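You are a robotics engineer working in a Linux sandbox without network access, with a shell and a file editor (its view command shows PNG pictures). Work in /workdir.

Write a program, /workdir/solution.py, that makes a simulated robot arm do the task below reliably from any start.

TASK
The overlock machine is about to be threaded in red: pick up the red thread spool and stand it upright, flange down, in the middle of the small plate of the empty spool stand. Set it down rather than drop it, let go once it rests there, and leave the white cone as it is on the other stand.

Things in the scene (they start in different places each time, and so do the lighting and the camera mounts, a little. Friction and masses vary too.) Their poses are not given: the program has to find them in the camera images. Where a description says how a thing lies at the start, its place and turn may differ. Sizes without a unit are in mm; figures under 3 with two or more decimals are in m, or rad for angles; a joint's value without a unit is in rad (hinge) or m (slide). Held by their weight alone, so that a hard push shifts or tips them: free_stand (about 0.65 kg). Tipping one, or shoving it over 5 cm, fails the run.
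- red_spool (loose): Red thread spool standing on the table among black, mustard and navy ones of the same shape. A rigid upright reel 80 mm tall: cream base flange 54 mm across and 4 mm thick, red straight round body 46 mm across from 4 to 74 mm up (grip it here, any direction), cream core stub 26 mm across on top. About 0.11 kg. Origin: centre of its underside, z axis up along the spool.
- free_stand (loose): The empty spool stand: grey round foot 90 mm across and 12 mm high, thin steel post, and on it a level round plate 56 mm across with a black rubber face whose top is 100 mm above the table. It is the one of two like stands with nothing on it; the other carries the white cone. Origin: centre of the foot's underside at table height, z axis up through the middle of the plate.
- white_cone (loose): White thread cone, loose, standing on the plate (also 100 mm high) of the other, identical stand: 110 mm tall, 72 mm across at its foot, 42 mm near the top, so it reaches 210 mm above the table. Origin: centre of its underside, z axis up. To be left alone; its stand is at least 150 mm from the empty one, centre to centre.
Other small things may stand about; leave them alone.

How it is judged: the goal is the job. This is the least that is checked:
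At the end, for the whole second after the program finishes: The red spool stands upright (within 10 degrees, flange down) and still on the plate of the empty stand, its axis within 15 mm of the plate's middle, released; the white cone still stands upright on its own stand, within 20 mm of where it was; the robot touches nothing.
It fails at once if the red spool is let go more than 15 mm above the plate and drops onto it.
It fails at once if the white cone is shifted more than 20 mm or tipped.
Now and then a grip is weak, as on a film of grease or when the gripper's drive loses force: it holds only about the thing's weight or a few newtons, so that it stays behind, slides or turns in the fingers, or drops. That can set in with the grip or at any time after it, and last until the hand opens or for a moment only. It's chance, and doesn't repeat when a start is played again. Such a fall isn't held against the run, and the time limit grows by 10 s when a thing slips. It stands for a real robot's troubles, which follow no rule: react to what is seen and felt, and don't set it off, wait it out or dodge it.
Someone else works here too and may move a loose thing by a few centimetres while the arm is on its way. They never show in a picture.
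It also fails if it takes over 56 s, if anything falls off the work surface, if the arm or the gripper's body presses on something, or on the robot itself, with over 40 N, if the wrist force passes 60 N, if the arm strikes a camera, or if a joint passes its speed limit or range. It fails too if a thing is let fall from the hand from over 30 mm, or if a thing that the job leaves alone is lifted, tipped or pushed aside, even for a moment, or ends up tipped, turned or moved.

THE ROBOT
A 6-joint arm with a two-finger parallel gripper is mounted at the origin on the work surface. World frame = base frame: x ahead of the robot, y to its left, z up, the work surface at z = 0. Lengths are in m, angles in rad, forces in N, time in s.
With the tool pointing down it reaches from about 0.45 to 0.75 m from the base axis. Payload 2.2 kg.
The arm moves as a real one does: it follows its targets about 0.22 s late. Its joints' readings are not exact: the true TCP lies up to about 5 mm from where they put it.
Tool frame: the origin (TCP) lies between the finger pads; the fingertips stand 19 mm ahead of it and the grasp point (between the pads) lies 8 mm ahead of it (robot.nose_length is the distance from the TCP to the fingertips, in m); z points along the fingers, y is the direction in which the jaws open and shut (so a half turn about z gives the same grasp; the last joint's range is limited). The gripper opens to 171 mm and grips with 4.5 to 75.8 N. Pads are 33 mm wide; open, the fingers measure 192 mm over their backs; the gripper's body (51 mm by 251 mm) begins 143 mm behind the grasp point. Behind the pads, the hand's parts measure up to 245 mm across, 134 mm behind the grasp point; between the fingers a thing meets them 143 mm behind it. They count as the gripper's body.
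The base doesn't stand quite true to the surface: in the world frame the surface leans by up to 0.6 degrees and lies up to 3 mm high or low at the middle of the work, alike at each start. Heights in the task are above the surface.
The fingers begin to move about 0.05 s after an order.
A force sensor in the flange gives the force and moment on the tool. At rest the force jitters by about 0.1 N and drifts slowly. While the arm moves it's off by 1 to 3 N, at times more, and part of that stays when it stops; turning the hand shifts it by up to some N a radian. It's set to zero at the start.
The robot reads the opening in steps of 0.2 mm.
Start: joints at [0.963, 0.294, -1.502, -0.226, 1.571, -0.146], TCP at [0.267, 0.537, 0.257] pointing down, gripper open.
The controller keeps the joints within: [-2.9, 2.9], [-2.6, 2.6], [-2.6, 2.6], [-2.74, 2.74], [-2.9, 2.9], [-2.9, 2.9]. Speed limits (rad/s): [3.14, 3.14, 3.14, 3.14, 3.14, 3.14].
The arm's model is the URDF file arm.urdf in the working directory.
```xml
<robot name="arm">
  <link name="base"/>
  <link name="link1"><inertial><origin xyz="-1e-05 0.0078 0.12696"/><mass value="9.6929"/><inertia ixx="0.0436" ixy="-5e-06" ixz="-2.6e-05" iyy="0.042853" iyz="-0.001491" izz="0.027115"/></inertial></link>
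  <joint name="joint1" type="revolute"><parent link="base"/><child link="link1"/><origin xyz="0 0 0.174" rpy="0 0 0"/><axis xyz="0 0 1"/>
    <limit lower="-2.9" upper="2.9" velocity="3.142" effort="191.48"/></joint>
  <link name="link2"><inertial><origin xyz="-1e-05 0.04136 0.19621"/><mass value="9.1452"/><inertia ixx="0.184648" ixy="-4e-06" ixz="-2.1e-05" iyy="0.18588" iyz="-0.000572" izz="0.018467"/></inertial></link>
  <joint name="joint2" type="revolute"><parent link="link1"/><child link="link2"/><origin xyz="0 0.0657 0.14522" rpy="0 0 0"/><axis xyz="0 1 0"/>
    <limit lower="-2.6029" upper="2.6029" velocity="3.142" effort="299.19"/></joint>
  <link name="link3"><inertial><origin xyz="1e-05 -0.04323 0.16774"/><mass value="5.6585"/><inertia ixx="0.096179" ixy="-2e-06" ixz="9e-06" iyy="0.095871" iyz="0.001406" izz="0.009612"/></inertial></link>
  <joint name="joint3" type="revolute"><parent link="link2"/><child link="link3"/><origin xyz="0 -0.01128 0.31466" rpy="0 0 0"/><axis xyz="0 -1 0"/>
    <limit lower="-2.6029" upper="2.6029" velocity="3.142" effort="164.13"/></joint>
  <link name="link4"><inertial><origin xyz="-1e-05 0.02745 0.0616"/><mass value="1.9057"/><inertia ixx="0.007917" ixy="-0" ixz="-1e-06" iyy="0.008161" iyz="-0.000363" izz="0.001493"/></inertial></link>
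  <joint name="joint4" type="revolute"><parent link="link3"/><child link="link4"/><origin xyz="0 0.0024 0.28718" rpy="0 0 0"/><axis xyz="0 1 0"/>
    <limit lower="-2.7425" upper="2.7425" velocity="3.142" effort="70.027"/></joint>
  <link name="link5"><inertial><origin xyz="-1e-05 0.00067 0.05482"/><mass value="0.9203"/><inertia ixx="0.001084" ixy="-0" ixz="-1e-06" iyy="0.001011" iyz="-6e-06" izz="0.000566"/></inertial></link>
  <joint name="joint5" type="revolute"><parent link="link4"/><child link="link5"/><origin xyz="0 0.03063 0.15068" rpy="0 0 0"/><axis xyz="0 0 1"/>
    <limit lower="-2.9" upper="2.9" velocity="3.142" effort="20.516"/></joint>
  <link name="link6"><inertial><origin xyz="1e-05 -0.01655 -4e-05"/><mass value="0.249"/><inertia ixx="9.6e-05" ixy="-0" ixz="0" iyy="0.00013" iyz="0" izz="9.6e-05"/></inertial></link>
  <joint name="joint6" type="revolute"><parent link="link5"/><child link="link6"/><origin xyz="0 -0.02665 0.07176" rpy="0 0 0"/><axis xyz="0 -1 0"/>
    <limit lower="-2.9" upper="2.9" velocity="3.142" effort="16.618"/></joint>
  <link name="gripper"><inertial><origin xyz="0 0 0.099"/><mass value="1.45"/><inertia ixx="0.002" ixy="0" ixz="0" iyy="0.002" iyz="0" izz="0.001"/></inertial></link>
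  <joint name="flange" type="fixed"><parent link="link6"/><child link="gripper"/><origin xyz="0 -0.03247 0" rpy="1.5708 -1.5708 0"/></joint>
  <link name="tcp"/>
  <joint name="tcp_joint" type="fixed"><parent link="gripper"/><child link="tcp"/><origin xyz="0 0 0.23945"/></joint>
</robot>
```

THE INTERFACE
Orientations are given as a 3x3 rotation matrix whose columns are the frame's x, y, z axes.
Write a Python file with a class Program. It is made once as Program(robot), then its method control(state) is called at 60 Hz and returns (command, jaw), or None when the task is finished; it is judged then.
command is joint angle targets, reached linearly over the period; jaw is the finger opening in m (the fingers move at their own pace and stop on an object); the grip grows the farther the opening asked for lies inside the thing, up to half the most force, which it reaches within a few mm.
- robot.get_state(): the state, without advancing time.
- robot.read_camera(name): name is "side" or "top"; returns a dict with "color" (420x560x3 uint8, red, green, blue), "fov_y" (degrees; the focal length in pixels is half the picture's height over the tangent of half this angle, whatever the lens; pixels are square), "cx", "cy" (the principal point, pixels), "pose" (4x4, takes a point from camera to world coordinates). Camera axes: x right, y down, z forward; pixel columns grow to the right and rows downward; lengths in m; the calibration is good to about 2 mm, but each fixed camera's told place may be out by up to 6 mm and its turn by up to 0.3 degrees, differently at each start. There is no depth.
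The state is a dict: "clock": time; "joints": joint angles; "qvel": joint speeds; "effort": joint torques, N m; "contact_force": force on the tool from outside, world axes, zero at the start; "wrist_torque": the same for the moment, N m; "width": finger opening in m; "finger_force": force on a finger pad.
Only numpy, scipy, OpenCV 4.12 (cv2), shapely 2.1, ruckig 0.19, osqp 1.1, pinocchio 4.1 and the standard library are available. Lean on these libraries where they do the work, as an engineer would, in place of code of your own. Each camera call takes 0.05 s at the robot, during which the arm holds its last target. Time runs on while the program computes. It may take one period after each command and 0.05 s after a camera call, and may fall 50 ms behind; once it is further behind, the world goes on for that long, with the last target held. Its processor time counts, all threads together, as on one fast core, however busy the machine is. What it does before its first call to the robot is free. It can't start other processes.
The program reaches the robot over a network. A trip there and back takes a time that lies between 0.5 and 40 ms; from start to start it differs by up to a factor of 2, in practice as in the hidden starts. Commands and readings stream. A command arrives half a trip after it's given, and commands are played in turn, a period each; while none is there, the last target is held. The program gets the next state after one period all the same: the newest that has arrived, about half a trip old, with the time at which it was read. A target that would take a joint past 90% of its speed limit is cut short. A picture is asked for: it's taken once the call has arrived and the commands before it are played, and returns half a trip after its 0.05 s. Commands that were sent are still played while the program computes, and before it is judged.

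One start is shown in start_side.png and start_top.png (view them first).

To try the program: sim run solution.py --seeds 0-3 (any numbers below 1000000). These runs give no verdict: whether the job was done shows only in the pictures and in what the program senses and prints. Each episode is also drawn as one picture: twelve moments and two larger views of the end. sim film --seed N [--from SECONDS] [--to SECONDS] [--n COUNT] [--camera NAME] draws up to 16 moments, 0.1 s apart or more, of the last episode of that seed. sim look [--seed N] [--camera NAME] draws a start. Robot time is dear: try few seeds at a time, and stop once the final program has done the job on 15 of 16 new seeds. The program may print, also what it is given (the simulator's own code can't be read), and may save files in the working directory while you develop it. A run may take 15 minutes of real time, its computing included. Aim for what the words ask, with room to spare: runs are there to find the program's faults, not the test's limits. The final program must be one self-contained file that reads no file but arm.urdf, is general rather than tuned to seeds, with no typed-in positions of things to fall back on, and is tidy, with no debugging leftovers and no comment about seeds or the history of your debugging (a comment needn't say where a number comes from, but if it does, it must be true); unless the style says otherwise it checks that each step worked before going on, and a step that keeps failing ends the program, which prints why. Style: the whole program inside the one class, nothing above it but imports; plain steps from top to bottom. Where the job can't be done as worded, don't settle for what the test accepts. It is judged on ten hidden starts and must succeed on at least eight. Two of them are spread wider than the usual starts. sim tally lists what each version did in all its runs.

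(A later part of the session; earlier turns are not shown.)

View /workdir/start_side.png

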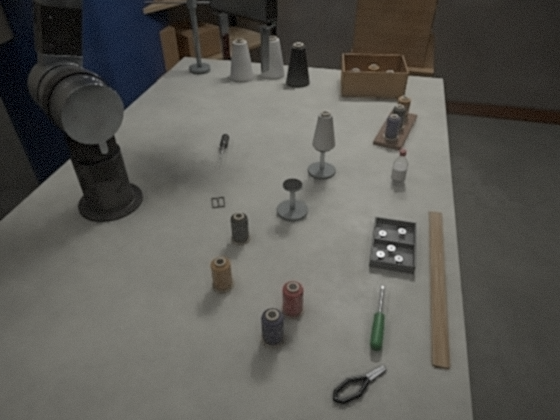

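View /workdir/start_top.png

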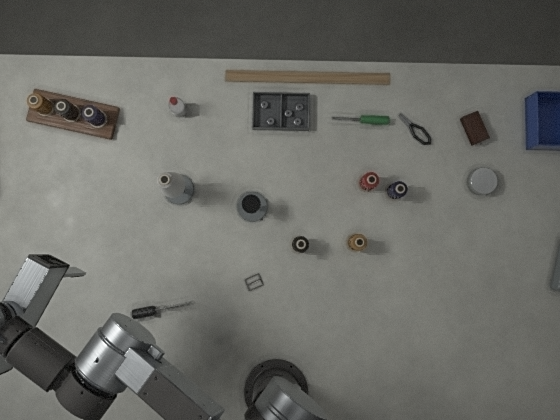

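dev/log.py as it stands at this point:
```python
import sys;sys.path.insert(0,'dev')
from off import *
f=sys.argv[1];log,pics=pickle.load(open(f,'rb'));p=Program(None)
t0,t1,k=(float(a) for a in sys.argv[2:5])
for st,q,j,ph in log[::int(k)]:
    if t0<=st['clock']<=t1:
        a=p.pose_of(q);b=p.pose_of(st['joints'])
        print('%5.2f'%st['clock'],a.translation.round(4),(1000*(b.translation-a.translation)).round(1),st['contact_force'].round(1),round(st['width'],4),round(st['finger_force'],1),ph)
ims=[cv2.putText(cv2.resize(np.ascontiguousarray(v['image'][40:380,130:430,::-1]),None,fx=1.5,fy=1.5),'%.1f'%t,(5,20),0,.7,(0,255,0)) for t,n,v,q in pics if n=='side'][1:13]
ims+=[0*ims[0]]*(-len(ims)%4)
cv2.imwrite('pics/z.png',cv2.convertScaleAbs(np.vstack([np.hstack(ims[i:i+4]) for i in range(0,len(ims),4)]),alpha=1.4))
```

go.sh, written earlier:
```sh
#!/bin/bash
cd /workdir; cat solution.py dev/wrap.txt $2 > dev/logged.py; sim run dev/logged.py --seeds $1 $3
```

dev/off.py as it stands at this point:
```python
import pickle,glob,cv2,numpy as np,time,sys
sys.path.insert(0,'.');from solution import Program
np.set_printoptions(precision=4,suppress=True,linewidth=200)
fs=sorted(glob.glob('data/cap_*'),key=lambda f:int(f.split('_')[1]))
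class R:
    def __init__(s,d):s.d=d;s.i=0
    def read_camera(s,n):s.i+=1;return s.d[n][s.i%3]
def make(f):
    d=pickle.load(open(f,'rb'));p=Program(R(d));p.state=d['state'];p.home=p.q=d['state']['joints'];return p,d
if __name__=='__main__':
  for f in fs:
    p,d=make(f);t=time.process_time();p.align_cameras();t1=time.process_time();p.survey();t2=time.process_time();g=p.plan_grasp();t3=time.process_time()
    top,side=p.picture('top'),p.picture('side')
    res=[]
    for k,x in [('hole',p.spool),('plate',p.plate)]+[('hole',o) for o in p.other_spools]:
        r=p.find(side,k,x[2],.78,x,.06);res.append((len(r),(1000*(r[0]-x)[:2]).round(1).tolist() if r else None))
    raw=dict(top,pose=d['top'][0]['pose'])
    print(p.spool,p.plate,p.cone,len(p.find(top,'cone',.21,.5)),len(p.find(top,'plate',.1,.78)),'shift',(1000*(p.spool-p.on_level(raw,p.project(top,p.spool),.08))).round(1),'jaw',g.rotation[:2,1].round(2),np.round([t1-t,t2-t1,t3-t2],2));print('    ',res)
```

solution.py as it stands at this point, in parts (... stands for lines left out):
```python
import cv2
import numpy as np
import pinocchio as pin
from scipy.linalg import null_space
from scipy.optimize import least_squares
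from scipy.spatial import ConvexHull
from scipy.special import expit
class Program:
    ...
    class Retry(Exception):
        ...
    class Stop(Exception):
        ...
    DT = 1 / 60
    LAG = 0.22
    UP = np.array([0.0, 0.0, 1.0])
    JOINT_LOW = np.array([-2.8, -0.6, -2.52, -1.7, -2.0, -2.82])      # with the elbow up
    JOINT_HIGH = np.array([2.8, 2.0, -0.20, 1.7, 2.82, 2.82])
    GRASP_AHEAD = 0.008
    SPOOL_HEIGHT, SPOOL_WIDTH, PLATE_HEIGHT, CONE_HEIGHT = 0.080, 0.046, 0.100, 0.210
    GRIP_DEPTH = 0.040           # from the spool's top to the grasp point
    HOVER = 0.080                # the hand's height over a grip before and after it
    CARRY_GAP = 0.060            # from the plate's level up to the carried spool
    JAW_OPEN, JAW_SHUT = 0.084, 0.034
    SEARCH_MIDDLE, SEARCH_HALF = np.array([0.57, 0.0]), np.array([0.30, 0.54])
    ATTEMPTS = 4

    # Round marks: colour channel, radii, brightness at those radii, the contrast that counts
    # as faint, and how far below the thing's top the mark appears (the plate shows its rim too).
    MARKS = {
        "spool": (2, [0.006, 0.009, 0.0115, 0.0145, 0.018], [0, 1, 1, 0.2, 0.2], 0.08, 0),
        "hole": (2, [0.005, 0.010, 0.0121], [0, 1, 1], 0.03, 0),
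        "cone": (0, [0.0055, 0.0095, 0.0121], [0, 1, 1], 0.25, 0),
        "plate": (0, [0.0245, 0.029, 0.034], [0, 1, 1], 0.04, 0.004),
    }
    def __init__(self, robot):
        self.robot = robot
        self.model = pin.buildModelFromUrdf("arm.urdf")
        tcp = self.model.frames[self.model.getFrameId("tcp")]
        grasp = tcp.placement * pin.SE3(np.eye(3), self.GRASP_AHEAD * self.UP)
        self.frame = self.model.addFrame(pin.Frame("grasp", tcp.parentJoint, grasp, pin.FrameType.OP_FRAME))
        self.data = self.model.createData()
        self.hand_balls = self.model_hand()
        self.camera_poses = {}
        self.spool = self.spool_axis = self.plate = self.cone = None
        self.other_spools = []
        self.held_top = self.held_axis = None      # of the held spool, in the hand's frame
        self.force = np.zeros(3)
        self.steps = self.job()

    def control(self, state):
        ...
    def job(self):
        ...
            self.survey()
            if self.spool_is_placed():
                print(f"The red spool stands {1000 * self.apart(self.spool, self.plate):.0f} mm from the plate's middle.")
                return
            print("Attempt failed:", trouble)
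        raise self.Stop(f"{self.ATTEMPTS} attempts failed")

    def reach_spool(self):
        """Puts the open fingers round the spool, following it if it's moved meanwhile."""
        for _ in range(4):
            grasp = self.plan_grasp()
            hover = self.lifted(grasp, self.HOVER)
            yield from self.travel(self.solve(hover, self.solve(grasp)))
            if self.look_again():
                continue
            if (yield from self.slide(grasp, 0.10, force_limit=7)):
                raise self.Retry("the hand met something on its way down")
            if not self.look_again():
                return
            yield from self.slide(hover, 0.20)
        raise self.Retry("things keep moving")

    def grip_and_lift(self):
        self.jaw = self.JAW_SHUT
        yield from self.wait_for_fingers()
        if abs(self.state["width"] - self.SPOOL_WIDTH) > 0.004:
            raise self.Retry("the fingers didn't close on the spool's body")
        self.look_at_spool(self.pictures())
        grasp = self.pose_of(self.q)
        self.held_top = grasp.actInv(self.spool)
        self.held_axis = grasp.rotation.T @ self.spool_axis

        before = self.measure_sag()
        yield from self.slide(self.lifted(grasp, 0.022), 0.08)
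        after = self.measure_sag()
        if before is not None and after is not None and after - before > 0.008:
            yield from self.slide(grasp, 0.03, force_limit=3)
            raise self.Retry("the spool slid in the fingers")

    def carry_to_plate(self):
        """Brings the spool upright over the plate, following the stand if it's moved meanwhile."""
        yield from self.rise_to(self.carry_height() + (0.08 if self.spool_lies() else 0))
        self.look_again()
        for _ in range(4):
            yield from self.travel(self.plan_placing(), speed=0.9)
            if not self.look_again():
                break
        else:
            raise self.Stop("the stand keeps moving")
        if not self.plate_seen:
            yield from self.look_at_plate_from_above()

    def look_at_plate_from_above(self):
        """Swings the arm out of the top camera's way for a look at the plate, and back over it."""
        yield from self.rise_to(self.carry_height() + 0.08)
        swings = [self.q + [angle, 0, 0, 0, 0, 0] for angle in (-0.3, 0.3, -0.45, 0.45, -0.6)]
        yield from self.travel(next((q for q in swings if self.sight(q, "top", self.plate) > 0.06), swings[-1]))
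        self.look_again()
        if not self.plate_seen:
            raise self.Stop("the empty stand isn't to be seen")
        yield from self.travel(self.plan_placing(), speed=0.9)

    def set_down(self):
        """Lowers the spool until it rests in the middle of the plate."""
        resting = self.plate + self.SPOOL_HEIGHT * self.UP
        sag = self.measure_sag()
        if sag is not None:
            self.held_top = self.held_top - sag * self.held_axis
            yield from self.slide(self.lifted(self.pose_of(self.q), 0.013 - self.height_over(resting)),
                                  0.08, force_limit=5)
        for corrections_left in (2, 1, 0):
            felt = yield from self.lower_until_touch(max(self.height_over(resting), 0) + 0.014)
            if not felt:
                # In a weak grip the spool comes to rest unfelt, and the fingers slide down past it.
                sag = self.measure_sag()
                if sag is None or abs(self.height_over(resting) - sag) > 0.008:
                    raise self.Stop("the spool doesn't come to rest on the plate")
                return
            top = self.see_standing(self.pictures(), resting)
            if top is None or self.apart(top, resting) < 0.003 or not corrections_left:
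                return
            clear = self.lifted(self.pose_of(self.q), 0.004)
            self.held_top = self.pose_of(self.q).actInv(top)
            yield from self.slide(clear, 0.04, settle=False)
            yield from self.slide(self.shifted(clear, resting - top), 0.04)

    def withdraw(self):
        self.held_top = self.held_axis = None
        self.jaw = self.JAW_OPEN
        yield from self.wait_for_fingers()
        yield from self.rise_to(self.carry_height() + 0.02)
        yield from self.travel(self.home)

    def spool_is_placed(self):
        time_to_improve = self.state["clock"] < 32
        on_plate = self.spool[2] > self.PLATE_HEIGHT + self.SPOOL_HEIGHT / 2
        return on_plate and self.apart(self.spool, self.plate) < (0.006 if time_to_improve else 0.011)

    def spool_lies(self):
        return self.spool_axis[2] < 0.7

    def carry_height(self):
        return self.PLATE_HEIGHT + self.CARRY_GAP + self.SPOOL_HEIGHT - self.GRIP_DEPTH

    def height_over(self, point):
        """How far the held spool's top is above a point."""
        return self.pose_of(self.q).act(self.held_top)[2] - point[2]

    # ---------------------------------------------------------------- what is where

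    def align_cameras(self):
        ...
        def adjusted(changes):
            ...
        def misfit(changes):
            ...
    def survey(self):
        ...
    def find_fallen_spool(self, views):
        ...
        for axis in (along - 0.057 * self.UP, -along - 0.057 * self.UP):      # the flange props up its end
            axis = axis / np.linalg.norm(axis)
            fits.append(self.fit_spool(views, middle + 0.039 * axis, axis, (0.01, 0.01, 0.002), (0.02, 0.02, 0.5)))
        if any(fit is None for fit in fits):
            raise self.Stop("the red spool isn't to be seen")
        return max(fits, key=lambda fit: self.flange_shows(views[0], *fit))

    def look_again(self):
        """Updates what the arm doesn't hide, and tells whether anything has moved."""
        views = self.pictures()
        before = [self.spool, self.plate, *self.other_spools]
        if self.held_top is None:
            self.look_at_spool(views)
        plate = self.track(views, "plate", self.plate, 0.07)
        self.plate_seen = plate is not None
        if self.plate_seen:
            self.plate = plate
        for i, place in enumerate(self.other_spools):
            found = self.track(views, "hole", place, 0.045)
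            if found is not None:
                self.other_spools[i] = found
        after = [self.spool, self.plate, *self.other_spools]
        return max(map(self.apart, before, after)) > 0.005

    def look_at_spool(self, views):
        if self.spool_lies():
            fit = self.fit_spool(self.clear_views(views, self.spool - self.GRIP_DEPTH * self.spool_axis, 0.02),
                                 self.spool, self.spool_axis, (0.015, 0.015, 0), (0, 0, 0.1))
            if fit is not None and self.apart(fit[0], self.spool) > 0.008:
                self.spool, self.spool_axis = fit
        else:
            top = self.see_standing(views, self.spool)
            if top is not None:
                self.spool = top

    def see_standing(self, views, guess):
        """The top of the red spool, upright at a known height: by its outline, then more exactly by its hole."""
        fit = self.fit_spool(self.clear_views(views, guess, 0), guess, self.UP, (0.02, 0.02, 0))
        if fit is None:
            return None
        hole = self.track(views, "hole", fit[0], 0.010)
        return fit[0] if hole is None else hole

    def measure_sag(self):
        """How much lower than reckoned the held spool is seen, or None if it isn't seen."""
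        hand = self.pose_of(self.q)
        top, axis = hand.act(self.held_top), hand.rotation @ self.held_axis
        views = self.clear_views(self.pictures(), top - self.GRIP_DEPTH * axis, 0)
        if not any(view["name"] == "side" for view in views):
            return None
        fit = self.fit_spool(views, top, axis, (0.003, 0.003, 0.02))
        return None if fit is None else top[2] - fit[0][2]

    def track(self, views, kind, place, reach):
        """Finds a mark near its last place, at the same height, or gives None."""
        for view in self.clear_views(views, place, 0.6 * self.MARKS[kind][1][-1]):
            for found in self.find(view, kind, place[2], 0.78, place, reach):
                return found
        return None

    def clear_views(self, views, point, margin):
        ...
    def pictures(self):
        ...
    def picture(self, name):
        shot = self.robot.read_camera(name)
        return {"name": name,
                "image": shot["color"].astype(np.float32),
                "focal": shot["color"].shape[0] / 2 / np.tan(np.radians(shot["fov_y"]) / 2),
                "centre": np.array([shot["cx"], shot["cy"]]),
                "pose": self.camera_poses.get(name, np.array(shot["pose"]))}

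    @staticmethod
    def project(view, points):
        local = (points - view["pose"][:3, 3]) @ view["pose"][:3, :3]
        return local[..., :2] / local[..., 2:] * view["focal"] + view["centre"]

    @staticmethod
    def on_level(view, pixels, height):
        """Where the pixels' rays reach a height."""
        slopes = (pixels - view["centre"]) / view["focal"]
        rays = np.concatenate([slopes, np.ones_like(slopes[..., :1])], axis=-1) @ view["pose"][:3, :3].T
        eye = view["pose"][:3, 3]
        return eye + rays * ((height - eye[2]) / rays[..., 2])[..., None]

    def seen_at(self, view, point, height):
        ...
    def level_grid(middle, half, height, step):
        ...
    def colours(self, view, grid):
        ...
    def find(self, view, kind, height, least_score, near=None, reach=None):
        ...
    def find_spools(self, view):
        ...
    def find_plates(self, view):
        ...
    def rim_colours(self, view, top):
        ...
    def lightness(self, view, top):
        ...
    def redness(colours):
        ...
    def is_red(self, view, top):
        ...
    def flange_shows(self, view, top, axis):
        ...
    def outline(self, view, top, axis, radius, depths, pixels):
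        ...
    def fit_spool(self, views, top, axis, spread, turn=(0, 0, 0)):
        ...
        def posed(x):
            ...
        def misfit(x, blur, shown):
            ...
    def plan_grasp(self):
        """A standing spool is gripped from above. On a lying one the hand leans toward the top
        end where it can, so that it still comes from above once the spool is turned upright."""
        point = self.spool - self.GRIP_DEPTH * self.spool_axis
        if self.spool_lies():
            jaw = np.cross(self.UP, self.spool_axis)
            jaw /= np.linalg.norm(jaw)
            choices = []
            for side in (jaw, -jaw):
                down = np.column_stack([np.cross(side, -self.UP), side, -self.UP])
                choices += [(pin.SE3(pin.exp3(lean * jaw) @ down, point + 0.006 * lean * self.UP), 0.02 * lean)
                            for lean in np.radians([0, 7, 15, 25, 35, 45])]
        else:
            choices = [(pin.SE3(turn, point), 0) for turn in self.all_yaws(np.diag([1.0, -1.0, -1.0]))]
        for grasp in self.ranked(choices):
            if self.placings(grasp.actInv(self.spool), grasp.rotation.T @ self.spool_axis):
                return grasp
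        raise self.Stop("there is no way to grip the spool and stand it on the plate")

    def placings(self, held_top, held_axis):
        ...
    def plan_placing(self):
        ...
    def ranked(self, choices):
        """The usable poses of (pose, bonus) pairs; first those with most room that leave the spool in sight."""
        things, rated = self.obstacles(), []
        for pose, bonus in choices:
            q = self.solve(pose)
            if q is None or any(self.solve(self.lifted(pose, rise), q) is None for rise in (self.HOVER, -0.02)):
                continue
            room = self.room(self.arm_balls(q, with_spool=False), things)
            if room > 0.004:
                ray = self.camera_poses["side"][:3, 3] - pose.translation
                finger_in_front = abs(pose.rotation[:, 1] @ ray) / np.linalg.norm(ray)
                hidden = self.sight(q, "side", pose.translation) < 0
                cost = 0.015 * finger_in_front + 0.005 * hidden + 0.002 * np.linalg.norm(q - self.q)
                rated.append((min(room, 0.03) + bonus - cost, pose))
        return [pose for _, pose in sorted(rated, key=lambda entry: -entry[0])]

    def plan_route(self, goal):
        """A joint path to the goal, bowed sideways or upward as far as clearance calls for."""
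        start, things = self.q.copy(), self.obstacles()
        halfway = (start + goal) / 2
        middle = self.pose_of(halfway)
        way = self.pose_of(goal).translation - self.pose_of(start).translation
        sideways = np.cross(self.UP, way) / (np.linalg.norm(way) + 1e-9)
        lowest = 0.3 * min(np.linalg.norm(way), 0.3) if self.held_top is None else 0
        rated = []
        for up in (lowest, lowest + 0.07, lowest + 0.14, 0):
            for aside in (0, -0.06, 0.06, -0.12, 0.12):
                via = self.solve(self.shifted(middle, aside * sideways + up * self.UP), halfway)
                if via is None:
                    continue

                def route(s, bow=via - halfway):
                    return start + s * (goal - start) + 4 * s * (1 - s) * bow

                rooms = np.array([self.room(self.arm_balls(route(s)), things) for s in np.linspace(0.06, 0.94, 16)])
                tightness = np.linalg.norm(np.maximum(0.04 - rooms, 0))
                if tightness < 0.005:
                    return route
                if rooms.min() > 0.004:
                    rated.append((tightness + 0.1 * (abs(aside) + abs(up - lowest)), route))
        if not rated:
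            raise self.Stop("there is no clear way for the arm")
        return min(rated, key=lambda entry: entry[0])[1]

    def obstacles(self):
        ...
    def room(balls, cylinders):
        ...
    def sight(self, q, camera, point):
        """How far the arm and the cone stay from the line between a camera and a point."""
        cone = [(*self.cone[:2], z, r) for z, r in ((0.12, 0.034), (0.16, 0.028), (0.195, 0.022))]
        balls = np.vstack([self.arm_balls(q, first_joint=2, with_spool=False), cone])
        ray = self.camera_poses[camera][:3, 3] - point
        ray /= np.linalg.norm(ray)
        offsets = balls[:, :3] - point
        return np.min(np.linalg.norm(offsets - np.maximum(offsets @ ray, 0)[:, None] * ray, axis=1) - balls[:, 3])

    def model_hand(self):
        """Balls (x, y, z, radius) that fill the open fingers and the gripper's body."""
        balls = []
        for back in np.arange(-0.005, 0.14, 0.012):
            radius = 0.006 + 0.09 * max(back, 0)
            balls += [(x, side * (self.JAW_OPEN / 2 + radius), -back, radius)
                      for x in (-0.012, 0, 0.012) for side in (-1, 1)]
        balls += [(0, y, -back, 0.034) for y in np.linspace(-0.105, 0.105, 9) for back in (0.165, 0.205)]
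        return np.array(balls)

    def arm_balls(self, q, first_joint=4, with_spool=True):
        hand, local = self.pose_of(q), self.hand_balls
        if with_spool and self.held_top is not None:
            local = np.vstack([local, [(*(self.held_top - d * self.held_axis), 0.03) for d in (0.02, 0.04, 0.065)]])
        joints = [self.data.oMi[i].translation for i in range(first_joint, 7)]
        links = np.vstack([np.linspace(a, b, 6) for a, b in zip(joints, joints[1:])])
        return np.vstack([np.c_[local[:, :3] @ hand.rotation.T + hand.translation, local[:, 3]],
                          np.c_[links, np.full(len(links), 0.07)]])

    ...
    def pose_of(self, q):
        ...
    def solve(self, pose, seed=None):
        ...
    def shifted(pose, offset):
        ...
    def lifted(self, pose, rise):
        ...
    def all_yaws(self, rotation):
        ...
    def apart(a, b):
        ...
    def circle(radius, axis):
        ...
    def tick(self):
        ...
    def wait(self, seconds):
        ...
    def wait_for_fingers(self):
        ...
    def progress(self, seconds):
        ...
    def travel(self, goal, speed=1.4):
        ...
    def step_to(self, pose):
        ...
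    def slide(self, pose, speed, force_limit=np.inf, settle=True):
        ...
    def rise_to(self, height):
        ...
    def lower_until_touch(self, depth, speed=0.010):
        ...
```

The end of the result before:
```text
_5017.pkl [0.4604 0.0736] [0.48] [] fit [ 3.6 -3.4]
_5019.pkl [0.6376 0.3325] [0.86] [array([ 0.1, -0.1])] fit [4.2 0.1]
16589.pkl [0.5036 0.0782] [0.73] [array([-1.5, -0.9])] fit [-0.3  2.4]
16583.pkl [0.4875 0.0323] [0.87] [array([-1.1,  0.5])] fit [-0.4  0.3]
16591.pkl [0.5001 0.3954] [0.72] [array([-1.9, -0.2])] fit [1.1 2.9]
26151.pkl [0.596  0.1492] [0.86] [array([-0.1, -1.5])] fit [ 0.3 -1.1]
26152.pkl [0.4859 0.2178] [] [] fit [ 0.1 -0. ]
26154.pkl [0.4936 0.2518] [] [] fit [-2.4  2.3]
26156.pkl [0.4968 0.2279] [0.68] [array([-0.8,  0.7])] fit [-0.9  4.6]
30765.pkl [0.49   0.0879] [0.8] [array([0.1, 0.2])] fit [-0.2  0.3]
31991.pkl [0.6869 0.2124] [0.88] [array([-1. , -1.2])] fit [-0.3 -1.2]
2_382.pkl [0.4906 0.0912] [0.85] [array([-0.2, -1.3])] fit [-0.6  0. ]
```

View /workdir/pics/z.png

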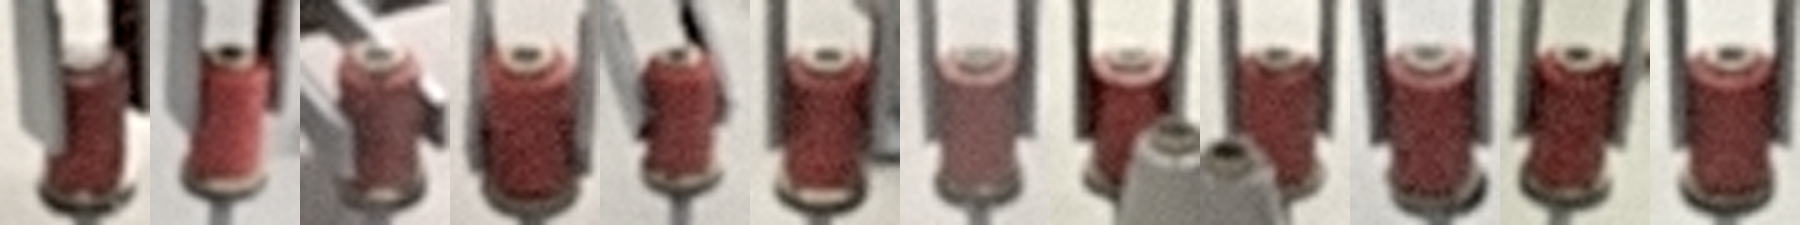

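```bash
cd /workdir; python3 - <<'E'
s=open('solution.py').read()
a=s.index("    def look_again");b=s.index("    def measure_sag")
s=s[:a]+'''    def look_again(self):
        """Follows up whatever the arm doesn't hide, and tells whether anything has been moved."""
        views, moved = self.pictures(), False

        def has_left(old, new):
            return new is not None and self.apart(old, new) > 0.008

        if self.held_top is None:
            top, axis = self.see_spool(views)
            if has_left(self.spool, top):
                self.spool, self.spool_axis, moved = top, axis, True
        plate = self.track(views, "plate", self.plate, 0.07, 0.78)
        self.plate_seen = plate is not None
        if has_left(self.plate, plate):
            self.plate, moved = plate, True
        for i, old in enumerate(self.other_spools):
            new = self.track(views, "hole", old, 0.045, 0.82)
            if has_left(old, new):
                self.other_spools[i], moved = new, True
        return moved

    def see_spool(self, views):
        """The top (None if unseen) and axis of the red spool where it waits to be gripped."""
        if not self.spool_lies():
            return self.see_standing(views, self.spool), self.UP
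        clear = self.clear_views(views, self.spool - self.GRIP_DEPTH * self.spool_axis, 0.03)
        fit = self.fit_spool(clear, self.spool, self.spool_axis, (0.015, 0.015, 0), (0, 0, 0.1))
        return fit or (None, self.spool_axis)

    def see_standing(self, views, guess):
        """The top of the red spool, upright at a known height: by its hole if that shows, else by its
        outline. The outline of a partly hidden spool is good only for telling that it's far off."""
        fit = self.fit_spool(self.clear_views(views, guess, 0.003), guess, self.UP, (0.02, 0.02, 0))
        if fit is None:
            return None
        top = fit[0]
        hole = self.track(views, "hole", top, 0.012, 0.68)
        if hole is not None:
            return hole
        whole = all(self.clear_views(views, top - depth * self.UP, 0.018) for depth in (0.02, 0.08))
        return top if whole or self.apart(top, guess) > 0.013 else None

'''+s[b:]
s=s.replace("def track(self, views, kind, place, reach):","def track(self, views, kind, place, reach, least_score):").replace("self.find(view, kind, place[2], 0.78, place, reach)","self.find(view, kind, place[2], least_score, place, reach)")
s=s.replace('''        self.look_at_spool(self.pictures())
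        grasp = self.pose_of(self.q)
        self.held_top = grasp.actInv(self.spool)
''','''        top, _ = self.see_spool(self.pictures())       # the closing fingers may have shifted it
        grasp = self.pose_of(self.q)
        self.held_top = grasp.actInv(self.spool if top is None else top)
''')
s=s.replace("self.hand_balls = self.model_hand()\n","self.hand_balls = {jaw: self.model_hand(width) for jaw, width in\n                           ((self.JAW_OPEN, self.JAW_OPEN), (self.JAW_SHUT, self.SPOOL_WIDTH))}\n")
s=s.replace('''    def model_hand(self):
        """Balls (x, y, z, radius) that fill the open fingers and the gripper's body."""''','''    @staticmethod
    def model_hand(width):
        """Balls (x, y, z, radius) that fill the fingers and the gripper's body."""''').replace("side * (self.JAW_OPEN / 2 + radius)","side * (width / 2 + radius)")
s=s.replace('''    def arm_balls(self, q, first_joint=4, with_spool=True):
        hand, local = self.pose_of(q), self.hand_balls
''','''    def arm_balls(self, q, jaw, first_joint=4, with_spool=False):
        hand, local = self.pose_of(q), self.hand_balls[jaw]
''')
s=s.replace("self.arm_balls(q, with_spool=False)","self.arm_balls(q, self.JAW_OPEN)").replace("self.arm_balls(q, first_joint=2, with_spool=False)","self.arm_balls(q, self.jaw, first_joint=2)")
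s=s.replace('''                rooms = np.array([self.room(self.arm_balls(route(s)), things) for s in np.linspace(0.06, 0.94, 16)])''','''                rooms = np.array([self.room(self.arm_balls(route(s), self.jaw, with_spool=True), things)
                                  for s in np.linspace(0.06, 0.94, 16)])''')
s=s.replace("        self.other_spools = []\n","        self.other_spools = []\n        self.plate_seen = False\n")
open('solution.py','w').write(s)
s=open('dev/off.py').read().replace("p.state=d['state'];","p.state=d['state'];p.jaw=p.JAW_OPEN;");open('dev/off.py','w').write(s)
s=open('dev/wrap.txt').read().replace("        if r is None: s.dump()","        if st['clock']>54 and not s.t: s.t=1; s.dump()\n        if r is None: s.dump()");open('dev/wrap.txt','w').write(s)
E
cat > dev/weak.txt <<'E'
E
dev/go.sh 103,105 2>&1 | grep -v "sag mm"
```

```text
seed 103: ran (25.72 s, 0.33 s of it while the program computed)
  peaks (forces smoothed over 0.04 s; joint_speed as a share of its limit): {'wrist_N': 11.12, 'joint_speed': 0.64}; upsets: ['red_spool was moved 18 mm at 2.3 s']
  printed:
     0.00 survey [0.5793 0.0102 0.08  ] [0. 0. 1.] [0.4963 0.2334 0.1   ] [0.5018 0.0766 0.21  ] 3
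     3.27 look moved= True plate_seen True [  0.4 -17.6] [0. 0.]
     7.58 standing [0.  0.2] jaw [-0.98 -0.17]
    12.22 look moved= False plate_seen False [0. 0.] [0. 0.]
    20.22 touch True after mm 12.3
    20.22 standing [-0.4 -0. ] jaw [-0.99 -0.16]
    24.20 survey [0.4959 0.2334 0.18  ] [0. 0. 1.] [0.4963 0.2334 0.1   ] [0.5017 0.0766 0.21  ] 3
    The red spool stands 0 mm from the plate's middle.
    24.20 END spool [0.4959 0.2334 0.18  ] plate [0.4963 0.2334 0.1   ] off mm [-0.4 -0. ]
    /workdir/data/run_1799216000_10504.pkl
seed 105: ran (36.81 s, 0.44 s of it while the program computed)
  peaks (forces smoothed over 0.04 s; joint_speed as a share of its limit): {'wrist_N': 9.15, 'joint_speed': 0.62}; upsets: ['red_spool was moved 29 mm at 2.3 s']
  printed:
     0.00 survey [ 0.4749 -0.3013  0.08  ] [0. 0. 1.] [0.5882 0.2283 0.1   ] [0.534  0.3362 0.21  ] 3
     3.05 look moved= True plate_seen True [22.1 18.5] [0. 0.]
     7.34 standing None jaw [-0.17 -0.98]
    16.61 touch True after mm 11.8
    16.61 standing None jaw [0.99 0.14]
    20.02 survey [0.5946 0.2312 0.18  ] [0. 0. 1.] [0.5882 0.2283 0.1   ] [0.534  0.3362 0.21  ] 3
    Attempt failed: the spool isn't in the middle of the plate
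    24.58 standing None jaw [0.98 0.17]
    32.02 touch True after mm 12.6
    32.02 standing None jaw [1.   0.08]
    35.33 survey [0.5944 0.2295 0.18  ] [0. 0. 1.] [0.5882 0.2283 0.1   ] [0.534  0.3362 0.21  ] 3
    The red spool stands 6 mm from the plate's middle.
    35.33 END spool [0.5944 0.2295 0.18  ] plate [0.5882 0.2283 0.1   ] off mm [6.2 1.2]
    /workdir/data/run_1799216016_10503.pkl
seed 103 drawn, picture: /workdir/pics/film_32_103.png
seed 105 drawn, picture: /workdir/pics/film_32_105.png
2 run
```

```bash
cd /workdir; python3 - <<'E'
s=open('solution.py').read()
s=s.replace('''        whole = all(self.clear_views(views, top - depth * self.UP, 0.018) for depth in (0.02, 0.08))
''','''        whole = any(self.finger_in_front(self.pose_of(self.q), view["name"]) < 0.3
                    for view in self.clear_views(views, top - self.SPOOL_HEIGHT * self.UP, 0.015))
''')
s=s.replace('''                ray = self.camera_poses["side"][:3, 3] - pose.translation
                finger_in_front = abs(pose.rotation[:, 1] @ ray) / np.linalg.norm(ray)
''','')
s=s.replace('''                cost = 0.015 * finger_in_front + 0.005 * hidden + 0.002 * np.linalg.norm(q - self.q)''','''                cost = 0.015 * self.finger_in_front(pose, "side") + 0.005 * hidden + 0.002 * np.linalg.norm(q - self.q)''')
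s=s.replace('''    @staticmethod
    def model_hand''','''    def finger_in_front(self, pose, camera):
        """0 if a camera looks through between the fingers, up to 1 if it looks at a finger's back."""
        ray = self.camera_poses[camera][:3, 3] - pose.translation
        return abs(pose.rotation[:, 1] @ ray) / np.linalg.norm(ray)

    @staticmethod
    def model_hand''')
open('solution.py','w').write(s)
E
dev/go.sh 105,108-114 2>&1 | grep -v "survey\|/workdir/\|The red"
```

```text
seed 105: ran (24.17 s, 0.25 s of it while the program computed)
  peaks (forces smoothed over 0.04 s; joint_speed as a share of its limit): {'wrist_N': 9.7, 'joint_speed': 0.62}; upsets: ['red_spool was moved 29 mm at 2.2 s']
  printed:
     3.02 look moved= True plate_seen True [22.  18.5] [0. 0.]
     7.27 standing None jaw [-0.17 -0.98]
     7.27 sag mm None w 0.0455 f 37.9
     8.42 sag mm None w 0.0455 f 37.9
    12.53 sag mm -3.1 w 0.0455 f 37.9
    16.55 touch True after mm 12.0
    16.55 standing [7.  2.6] jaw [0.99 0.14]
    19.28 touch True after mm 4.1
    19.28 standing [-0.4  2.4] jaw [0.99 0.14]
    22.70 END spool [0.5879 0.2286 0.18  ] plate [0.5881 0.2282 0.1   ] off mm [-0.3  0.4]
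seed 108: ran (20.55 s, 0.23 s of it while the program computed)
  peaks (forces smoothed over 0.04 s; joint_speed as a share of its limit): {'wrist_N': 9.68, 'joint_speed': 0.63}; upsets: ['red_spool was moved 27 mm at 1.8 s']
  printed:
     2.55 look moved= True plate_seen True [-15.6 -21.3] [0. 0.]
     6.88 standing [4.1 1.4] jaw [-0.94 -0.34]
     6.88 sag mm -1.1 w 0.0455 f 37.9
     8.09 sag mm -1.3 w 0.0455 f 37.9
    11.32 sag mm -3.1 w 0.0455 f 37.9
    15.29 touch True after mm 11.0
    15.29 standing [-1.2  1.7] jaw [-0.99 -0.16]
    19.06 END spool [0.5226 0.1069 0.18  ] plate [0.5227 0.1054 0.1   ] off mm [-0.1  1.4]
seed 109: ran (20.12 s, 0.23 s of it while the program computed)
  peaks (forces smoothed over 0.04 s; joint_speed as a share of its limit): {'wrist_N': 10.05, 'joint_speed': 0.61}
  printed:
     2.64 standing None jaw [ 0.5  -0.87]
     4.68 standing None jaw [ 0.5  -0.87]
     5.44 standing None jaw [ 0.5  -0.87]
     5.44 sag mm None w 0.0455 f 37.9
     6.64 sag mm None w 0.0457 f 14.7
    10.43 sag mm -1.5 w 0.0457 f 14.7
    15.22 touch True after mm 19.6
    15.22 standing [-0.9 -1.3] jaw [1.   0.03]
    18.65 END spool [0.5971 0.2741 0.18  ] plate [0.5972 0.2736 0.1   ] off mm [-0.1  0.6]
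seed 110: ran (21.22 s, 0.26 s of it while the program computed)
  peaks (forces smoothed over 0.04 s; joint_speed as a share of its limit): {'wrist_N': 9.22, 'joint_speed': 0.65}
  printed:
     6.01 standing [-1.   1.8] jaw [-0.98 -0.17]
     6.01 sag mm 1.6 w 0.0455 f 37.9
     7.18 sag mm 0.7 w 0.0455 f 37.9
    11.28 sag mm -2.1 w 0.0455 f 37.9
    15.46 touch True after mm 13.6
    15.46 standing [-2.2 -0.9] jaw [-1.   -0.09]
    19.77 END spool [0.4997 0.4483 0.18  ] plate [0.5016 0.4489 0.1   ] off mm [-1.9 -0.6]
seed 111: ran (19.65 s, 0.29 s of it while the program computed)
  peaks (forces smoothed over 0.04 s; joint_speed as a share of its limit): {'wrist_N': 9.51, 'joint_speed': 0.63}
  printed:
     5.70 standing [4.3 1.1] jaw [-0.94 -0.34]
     5.70 sag mm -5.5 w 0.0455 f 37.9
     6.89 sag mm -5.9 w 0.0455 f 37.9
    10.31 sag mm -1.0 w 0.0455 f 37.9
    14.45 touch True after mm 13.3
    14.45 standing [ 0.8 -0.4] jaw [-0.99 -0.13]
    18.16 END spool [0.5544 0.0606 0.18  ] plate [0.5532 0.0584 0.1   ] off mm [1.2 2.2]
seed 112: ran (48.8 s, 0.47 s of it while the program computed)
  peaks (forces smoothed over 0.04 s; joint_speed as a share of its limit): {'wrist_N': 9.47, 'joint_speed': 0.61}
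  printed:
     5.47 standing None jaw [ 0.77 -0.64]
     5.47 sag mm 2.1 w 0.0455 f 37.9
     6.64 sag mm 24.3 w 0.046 f 3.5
    Attempt failed: the spool slid in the fingers
    18.62 standing None jaw [ 0.77 -0.64]
    18.62 sag mm 2.0 w 0.0455 f 37.9
    19.80 sag mm 25.5 w 0.0457 f 6.5
    Attempt failed: the spool slid in the fingers
    31.82 standing None jaw [ 0.77 -0.64]
    31.82 sag mm 3.0 w 0.0455 f 37.9
    32.99 sag mm 2.0 w 0.0455 f 37.9
    36.62 sag mm 2.7 w 0.0455 f 37.9
    41.10 touch True after mm 17.6
    41.10 standing [ 4.4 -1.6] jaw [1.   0.05]
    43.80 touch True after mm 3.6
    43.80 standing [0.1 1.4] jaw [1.   0.05]
    47.28 END spool [0.5813 0.2066 0.18  ] plate [0.5826 0.2041 0.1   ] off mm [-1.3  2.5]
seed 113: ran (18.92 s, 0.23 s of it while the program computed)
  peaks (forces smoothed over 0.04 s; joint_speed as a share of its limit): {'wrist_N': 12.2, 'joint_speed': 0.57}
  printed:
     5.32 standing [4.1 1.5] jaw [-0.94 -0.34]
     5.32 sag mm -1.2 w 0.0455 f 37.9
     6.50 sag mm -1.1 w 0.0455 f 37.9
     9.70 sag mm -1.5 w 0.0455 f 37.9
    13.76 touch True after mm 12.3
    13.76 standing [-0.5  1.4] jaw [-0.95 -0.3 ]
    17.47 END spool [0.4196 0.0859 0.18  ] plate [0.4196 0.0847 0.1   ] off mm [-0.   1.2]
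seed 114: ran (21.07 s, 0.25 s of it while the program computed)
  peaks (forces smoothed over 0.04 s; joint_speed as a share of its limit): {'wrist_N': 10.14, 'joint_speed': 0.65}
  printed:
     5.72 standing [ 1.1 -0.4] jaw [-0.87 -0.5 ]
     5.72 sag mm -2.4 w 0.0455 f 37.9
     6.91 sag mm -3.9 w 0.0455 f 37.9
    11.47 sag mm -2.6 w 0.0455 f 37.9
    15.58 touch True after mm 12.8
    15.58 standing [-0.9  1.8] jaw [-0.96 -0.28]
    19.61 END spool [0.4784 0.3415 0.18  ] plate [0.4806 0.3376 0.1   ] off mm [-2.2  3.8]
8 run
```

```bash
cd /workdir; python3 - <<'E'
import pickle,glob,numpy as np
for f in sorted(glob.glob('data/run_*'))[10:]:
    log,_=pickle.load(open(f,'rb'));ev=[];last=None
    for st,q,j,ph in log:
        if j<.05 and st['width']<.0475:
            v=round(st['finger_force'])
            if last is None or abs(v-last)>2: ev.append((round(st['clock'],2),v,ph.split('/')[0][:5]));last=v
        else:last=None
    if min(e[1] for e in ev[2:]+[(0,99)])<35:print(f,ev)
E
python3 dev/log.py $(python3 - <<'E'
import pickle,glob
for f in sorted(glob.glob('/workdir/data/run_*')):
    if pickle.load(open(f,'rb'))[0][-1][0]['clock']>46:print(f)
E
) 5 9 6
```

```text
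data/run_1799215848_26156.pkl [(7.39, 0, 'grip_'), (7.41, 39, 'grip_'), (7.92, 15, 'grip_')]
data/run_1799215861_30765.pkl [(5.67, 0, 'grip_'), (5.69, 38, 'grip_'), (6.19, 29, 'grip_')]
data/run_1799216016_10503.pkl [(7.14, 0, 'grip_'), (7.16, 39, 'grip_'), (24.38, 1, 'grip_'), (24.4, 39, 'grip_'), (24.88, 13, 'grip_'), (24.91, 10, 'grip_'), (25.31, 38, 'grip_')]
data/run_1799216073_15006.pkl [(5.26, 0, 'grip_'), (5.28, 38, 'grip_'), (5.78, 15, 'grip_'), (14.46, 38, 'set_d')]
data/run_1799216143_19341.pkl [(5.28, 0, 'grip_'), (5.3, 38, 'grip_'), (5.78, 4, 'grip_'), (18.44, 0, 'grip_'), (18.46, 38, 'grip_'), (18.93, 6, 'grip_'), (31.63, 0, 'grip_'), (31.65, 38, 'grip_')]
 5.07 [ 0.5499 -0.1728  0.04  ] [ 0.1 -0.   0.1] [ 0.5 -0.7  0.2] 0.0733 0.0 grip_and_lift/wait_for_fingers/wait
 5.17 [ 0.5499 -0.1728  0.04  ] [ 0.  -0.   0.1] [ 0.7 -1.  -0. ] 0.0608 0.0 grip_and_lift/wait_for_fingers/wait
 5.27 [ 0.5499 -0.1728  0.04  ] [ 0. -0.  0.] [ 0.8 -1.   0. ] 0.0482 0.0 grip_and_lift/wait_for_fingers/wait
 5.37 [ 0.5499 -0.1728  0.04  ] [ 0. -0.  0.] [ 0.5 -0.7  0.1] 0.0455 37.9 grip_and_lift/wait_for_fingers/wait
 5.47 [ 0.5499 -0.1728  0.04  ] [ 0. -0.  0.] [ 0.4 -0.6  0.3] 0.0455 37.9 grip_and_lift/slide/step_to
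 5.86 [ 0.5499 -0.1728  0.0416] [-0.  -0.  -1.6] [ 0.7 -0.6  0.1] 0.046 3.5 grip_and_lift/slide/step_to
 5.96 [ 0.5499 -0.1728  0.0472] [ 0.  -0.  -7.2] [ 0.6 -0.6 -0.1] 0.046 3.5 grip_and_lift/slide/step_to
 6.06 [ 0.5499 -0.1728  0.0548] [ -0.8   0.3 -14.5] [ 0.6 -0.3 -0.6] 0.046 3.5 grip_and_lift/slide/step_to
 6.16 [ 0.5499 -0.1728  0.0604] [ -1.5   0.7 -16.5] [ 0.2 -0.2 -0.3] 0.046 3.5 grip_and_lift/slide/step_to
 6.26 [ 0.5499 -0.1728  0.062 ] [ -0.5   0.3 -10.9] [ 0.9 -0.3 -0. ] 0.046 3.5 grip_and_lift/slide/step_to
 6.36 [ 0.5499 -0.1728  0.062 ] [ 0.6 -0.3 -4.3] [ 0.3 -0.1 -0.2] 0.046 3.5 grip_and_lift/slide/wait
 6.46 [ 0.5499 -0.1728  0.062 ] [ 0.5 -0.3 -1.4] [-0.1 -0.7 -0.5] 0.046 3.5 grip_and_lift/slide/wait
 6.56 [ 0.5499 -0.1728  0.062 ] [ 0.  -0.  -0.9] [ 0.4 -0.1 -0.3] 0.046 3.5 grip_and_lift/slide/wait
 6.81 [ 0.5499 -0.1728  0.062 ] [-0.2  0.1 -0.5] [ 0.4 -0.3 -0.6] 0.046 3.5 grip_and_lift/slide/step_to
 6.91 [ 0.5499 -0.1728  0.0618] [-0.2  0.1 -0.2] [ 0.6 -0.6 -0.7] 0.046 3.5 grip_and_lift/slide/step_to
 7.01 [ 0.5499 -0.1728  0.0612] [-0.1  0.1  0.5] [ 0.7 -0.4 -0.3] 0.046 3.5 grip_and_lift/slide/step_to
 7.11 [ 0.5499 -0.1728  0.06  ] [-0.1  0.1  1.8] [ 0.9 -0.4 -0. ] 0.046 3.5 grip_and_lift/slide/step_to
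 7.21 [ 0.5499 -0.1728  0.0581] [0.  0.  3.7] [ 0.5  0.2 -0.2] 0.046 3.5 grip_and_lift/slide/step_to
 7.31 [ 0.5499 -0.1728  0.0557] [ 0.8 -0.4  5.8] [ 0.3 -0.1  1.4] 0.046 3.5 grip_and_lift/slide/step_to
 7.41 [ 0.5499 -0.1728  0.0529] [ 0.9 -0.4  6.9] [ 0.3 -0.1  1.5] 0.046 3.5 grip_and_lift/slide/step_to
 7.51 [ 0.5499 -0.1728  0.05  ] [ 0.7 -0.4  7.4] [ 1.2 -1.   1.1] 0.046 3.5 grip_and_lift/slide/step_to
 7.61 [ 0.5499 -0.1728  0.0472] [ 0.4 -0.2  7.4] [ 0.4 -1.3  0.1] 0.046 3.5 grip_and_lift/slide/step_to
 7.71 [ 0.5499 -0.1728  0.0446] [ 0.2 -0.1  6.9] [ 0.9 -0.9  1.1] 0.046 3.5 grip_and_lift/slide/step_to
 7.81 [ 0.5499 -0.1728  0.0426] [ 0.1 -0.1  6.1] [ 0.3 -0.9  0.9] 0.046 3.5 grip_and_lift/slide/step_to
 7.91 [ 0.5499 -0.1728  0.0411] [ 0.  -0.   4.9] [ 0.5 -1.4  1.4] 0.046 3.5 grip_and_lift/slide/step_to
 8.01 [ 0.5499 -0.1728  0.0403] [-0.  -0.   3.5] [ 0.6 -1.1  1.5] 0.046 3.5 grip_and_lift/slide/step_to
 8.11 [ 0.5499 -0.1728  0.04  ] [-0.  -0.   2.1] [ 0.5 -1.1  0.6] 0.046 3.5 grip_and_lift/slide/step_to
 8.21 [ 0.5499 -0.1728  0.04  ] [-0. -0.  1.] [-0.2 -1.   0.6] 0.046 3.5 grip_and_lift/slide/wait
 8.31 [ 0.5499 -0.1728  0.04  ] [-0.  -0.   0.5] [ 0.3 -0.5  0.3] 0.046 3.5 grip_and_lift/slide/wait
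 8.41 [ 0.5499 -0.1728  0.04  ] [-0.  -0.   0.2] [ 0.4 -0.5  0.4] 0.046 3.5 grip_and_lift/slide/wait
 8.51 [ 0.5499 -0.1728  0.04  ] [-0.   0.   0.1] [0.4 0.  0.2] 0.046 3.5 grip_and_lift/slide/wait
 8.61 [ 0.5499 -0.1728  0.04  ] [0.  0.  0.1] [ 0.4 -0.2  0.4] 0.046 3.5 withdraw/wait_for_fingers/wait
 8.71 [ 0.5499 -0.1728  0.04  ] [-0.1  0.  -0. ] [ 0.4 -0.1  0.3] 0.0528 0.0 withdraw/wait_for_fingers/wait
 8.81 [ 0.5499 -0.1728  0.04  ] [-0.  0. -0.] [ 0.3 -0.1  0.5] 0.0648 0.0 withdraw/wait_for_fingers/wait
 8.91 [ 0.5499 -0.1728  0.04  ] [-0.  0. -0.] [ 0.4 -0.2  0.4] 0.0775 0.0 withdraw/wait_for_fingers/wait
```

```bash
cd /workdir; python3 - <<'E'
s=open('solution.py').read()
a=s.index("    def reach_spool");b=s.index("    def withdraw")
s=s[:a]+'''    def reach_spool(self):
        """Puts the open fingers round the spool."""
        for _ in range(3):
            yield from self.hover_over_target(self.plan_grasp, speed=1.4)
            hover = self.pose_of(self.q)
            if (yield from self.slide(self.lifted(hover, -self.HOVER), 0.10, force_limit=7)):
                raise self.Retry("the hand met something on its way down")
            if not self.look_again():
                return
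            yield from self.slide(hover, 0.20)
        raise self.Retry("things keep moving")

    def grip_and_lift(self):
        """Grips the spool and lifts it a little. If the grip proves weak, puts it back and grips anew."""
        grasp, lift = self.pose_of(self.q), 0.022
        for _ in range(4):
            self.jaw = self.JAW_SHUT
            yield from self.wait_for_fingers()
            if abs(self.state["width"] - self.SPOOL_WIDTH) > 0.004:
                raise self.Retry("the fingers didn't close on the spool's body")
            top, _ = self.see_spool(self.pictures())       # the closing fingers may have shifted it
            self.held_top = grasp.actInv(self.spool if top is None else top)
            self.held_axis = grasp.rotation.T @ self.spool_axis

            before = self.measure_sag()
            yield from self.slide(self.lifted(grasp, lift), 0.08)
            after = self.measure_sag()
            slid = 0 if before is None or after is None else np.clip(after - before, 0, lift)
            if slid < 0.008 and self.grip_is_firm():
                return

            print("The grip is weak; gripping anew.")
            yield from self.slide(self.lifted(grasp, slid), 0.04, force_limit=4)
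            yield from self.let_go()
            if (yield from self.slide(grasp, 0.06, force_limit=7)):
                raise self.Retry("the hand met something on its way down")
        raise self.Retry("the grip stays weak")

    def carry_to_plate(self):
        room_to_turn = 0.08 if self.spool_lies() else 0
        yield from self.rise_to(self.carry_height() + room_to_turn)
        self.look_again()
        yield from self.hover_over_target(self.plan_placing, speed=0.9)

    def hover_over_target(self, plan, speed):
        """Goes over the spool or, holding it, over the plate, and follows if things are moved meanwhile."""
        seen_from_above = False
        for _ in range(5):
            yield from self.travel(plan(), speed)
            if self.look_again():
                continue
            if self.target_seen or seen_from_above:
                return
            yield from self.look_from_above()
            seen_from_above = True
        raise self.Stop("things keep moving")

    def look_from_above(self):
        """Swings the arm out of the top camera's way to see a target that the side camera can't."""
        target = self.spool if self.held_top is None else self.plate
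        yield from self.rise_to(self.carry_height() + 0.08)
        swings = [self.q + [angle, 0, 0, 0, 0, 0] for angle in (-0.3, 0.3, -0.45, 0.45, -0.6)]
        yield from self.travel(next((q for q in swings if self.sight(q, "top", target) > 0.06), swings[-1]))
        self.look_again()
        if not self.target_seen and self.held_top is None:
            raise self.Retry("the spool isn't where it was")
        if not self.target_seen:
            raise self.Stop("the empty stand isn't to be seen")

    def set_down(self):
        """Lowers the spool until it rests in the middle of the plate."""
        resting = self.plate + self.SPOOL_HEIGHT * self.UP
        sag = self.measure_sag()
        if sag is not None:
            self.held_top = self.held_top - sag * self.held_axis
            yield from self.slide(self.lifted(self.pose_of(self.q), 0.013 - self.height_over(resting)),
                                  0.08, force_limit=5)
        for corrections_left in (2, 1, 0):
            if not (yield from self.lower_until_touch(max(self.height_over(resting), 0) + 0.014)):
                # In a weak grip the spool comes to rest unfelt, and the fingers slide down past it.
                sag = self.measure_sag()
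                rests = not self.grip_is_firm() if sag is None else abs(self.height_over(resting) - sag) < 0.008
                if not rests:
                    raise self.Stop("the spool doesn't come to rest on the plate")
                return
            top = self.see_standing(self.pictures(), resting)
            if top is None or self.apart(top, resting) < 0.003 or not corrections_left:
                return
            self.held_top = self.pose_of(self.q).actInv(top)
            clear = self.lifted(self.pose_of(self.q), 0.004)
            yield from self.slide(clear, 0.04, settle=False)
            yield from self.slide(self.shifted(clear, resting - top), 0.04)

    def let_go(self):
        self.held_top = self.held_axis = None
        self.jaw = self.JAW_OPEN
        yield from self.wait_for_fingers()

'''+s[b:]
s=s.replace('''    def withdraw(self):
        self.held_top = self.held_axis = None
        self.jaw = self.JAW_OPEN
        yield from self.wait_for_fingers()
''','''    def withdraw(self):
        yield from self.let_go()
''')
s=s.replace('''    def spool_lies(self):''','''    def grip_is_firm(self):
        return self.state["finger_force"] > 0.85 * self.GRIP_FORCE

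    def spool_lies(self):''')
s=s.replace("    JAW_OPEN, JAW_SHUT = 0.084, 0.034\n","    JAW_OPEN, JAW_SHUT = 0.084, 0.034\n    GRIP_FORCE = 75.8 / 2\n")
s=s.replace("self.plate_seen = False","self.target_seen = False")
s=s.replace('''        if self.held_top is None:
            top, axis = self.see_spool(views)
            if has_left(self.spool, top):
                self.spool, self.spool_axis, moved = top, axis, True
        plate = self.track(views, "plate", self.plate, 0.07, 0.78)
        self.plate_seen = plate is not None
        if has_left(self.plate, plate):
            self.plate, moved = plate, True
''','''        plate = self.track(views, "plate", self.plate, 0.07, 0.78)
        self.target_seen = plate is not None
        if has_left(self.plate, plate):
            self.plate, moved = plate, True
        if self.held_top is None:
            top, axis = self.see_spool(views)
            self.target_seen = top is not None
            if has_left(self.spool, top):
                self.spool, self.spool_axis, moved = top, axis, True
''')
s=s.replace("> 0.013 else None","> 0.013 else guess").replace("self.spool_axis, 0.03)","self.spool_axis, 0.02)")
s=s.replace('''        """A standing spool is gripped from above. On a lying one the hand leans toward the top
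        end where it can, so that it still comes from above once the spool is turned upright."""''','''        """Joint angles over the best grip. A standing spool is gripped from above. On a lying one the hand
        leans toward the top end where it can, so that it still comes from above once the spool is upright."""''')
s=s.replace("                return grasp\n","                return self.solve(self.lifted(grasp, self.HOVER), self.solve(grasp))\n")
open('solution.py','w').write(s)
s=open('dev/wrap.txt').read().replace("(not s.plate_seen and s.held_top is not None)","not s.target_seen").replace('"plate_seen",s.plate_seen','"seen",s.target_seen');open('dev/wrap.txt','w').write(s)
E
cat > dev/weak.txt <<'E'
    def meddle(s,r):
        if s.phase().startswith("set_down"): return r[0],0.0458
        return r
    def lower_until_touch(s,depth):
        start=s.pose_of(s.q)
        for sunk in np.arange(0,depth+.0022,.01/60):
            yield from s.step_to(s.lifted(start,-sunk))
        yield from s.wait(.22); s.say("unfelt",s.force); return False
E
dev/go.sh 109,112,115-116 2>&1 | grep -v "survey\|/workdir/\|The red\|sag mm";  dev/go.sh 117 dev/weak.txt
```

```text
seed 109: ran (24.43 s, 0.28 s of it while the program computed)
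  peaks (forces smoothed over 0.04 s; joint_speed as a share of its limit): {'wrist_N': 9.06, 'joint_speed': 0.61}
  printed:
     2.64 standing None jaw [ 0.5  -0.87]
     2.64 look moved= False seen False [0. 0.] [0. 0.]
     7.51 standing None jaw [ 0.5  -0.87]
     7.51 look moved= False seen False [0. 0.] [0. 0.]
     9.55 standing None jaw [ 0.5  -0.87]
     9.55 look moved= False seen False [0. 0.] [0. 0.]
    10.32 standing None jaw [ 0.5  -0.87]
    19.53 touch True after mm 14.1
    19.53 standing [-0.3 -1.1] jaw [1.   0.03]
    22.91 END spool [0.5973 0.274  0.18  ] plate [0.5972 0.2736 0.1   ] off mm [0.  0.4]
seed 112: ran (22.42 s, 0.23 s of it while the program computed)
  peaks (forces smoothed over 0.04 s; joint_speed as a share of its limit): {'wrist_N': 9.69, 'joint_speed': 0.61}
  printed:
     5.45 standing None jaw [ 0.77 -0.64]
    14.72 touch True after mm 17.5
    14.72 standing [ 4.3 -2.2] jaw [1.   0.05]
    17.47 touch True after mm 4.1
    17.47 standing [0.4 1.2] jaw [1.   0.05]
    20.95 END spool [0.5817 0.2074 0.18  ] plate [0.5825 0.2041 0.1   ] off mm [-0.8  3.3]
seed 115: ran (27.87 s, 0.28 s of it while the program computed)
  peaks (forces smoothed over 0.04 s; joint_speed as a share of its limit): {'wrist_N': 9.12, 'joint_speed': 0.65}
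  printed:
     5.70 standing [1.9 0.7] jaw [-0.87 -0.5 ]
    11.81 look moved= False seen False [0. 0.] [0. 0.]
    15.82 look moved= False seen False [0. 0.] [0. 0.]
    19.61 touch True after mm 8.8
    19.61 standing [0.1 5.9] jaw [-0.99 -0.14]
    22.36 touch True after mm 4.3
    22.36 standing [-0.   0.8] jaw [-0.99 -0.14]
    26.39 END spool [0.4946 0.3528 0.18  ] plate [0.4953 0.3535 0.1   ] off mm [-0.7 -0.7]
seed 116: ran (20.36 s, 0.26 s of it while the program computed)
  peaks (forces smoothed over 0.04 s; joint_speed as a share of its limit): {'wrist_N': 4.61, 'joint_speed': 0.44}
  printed:
     5.61 standing [2.4 0.5] jaw [-0.98 -0.17]
    15.04 touch True after mm 13.3
    15.04 standing [-0.   1.1] jaw [-0.92 -0.39]
    18.88 END spool [0.4553 0.0194 0.18  ] plate [0.4554 0.0184 0.1   ] off mm [-0.1  1. ]
4 run
seed 117: ran (21.52 s, 0.23 s of it while the program computed)
  peaks (forces smoothed over 0.04 s; joint_speed as a share of its limit): {'wrist_N': 12.74, 'joint_speed': 0.55}; upsets: ['red_spool was moved 29 mm at 1.8 s']
  printed:
     0.00 survey [ 0.5276 -0.1477  0.08  ] [0. 0. 1.] [0.4599 0.0538 0.1   ] [0.6103 0.2961 0.21  ] 3
     2.64 look moved= True seen True [13.5 26.2] [0. 0.]
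     6.93 standing [4.8 2.4] jaw [-0.87 -0.5 ]
     6.93 sag mm 0.9 w 0.0455 f 37.9
     8.12 sag mm 1.0 w 0.0455 f 37.9
    11.32 sag mm -1.9 w 0.0455 f 37.9
    16.28 unfelt [-11.2687   2.2267  12.1317]
    16.28 sag mm -17.1 w 0.046 f 5.0
    20.05 survey [0.4606 0.0559 0.18  ] [0. 0. 1.] [0.4599 0.0538 0.1   ] [0.6103 0.2961 0.21  ] 3
    The red spool stands 2 mm from the plate's middle.
    20.05 END spool [0.4606 0.0559 0.18  ] plate [0.4599 0.0538 0.1   ] off mm [0.7 2.1]
    /workdir/data/run_1799216292_5661.pkl
seed 117 drawn, picture: /workdir/pics/film_45_117.png
1 run
```

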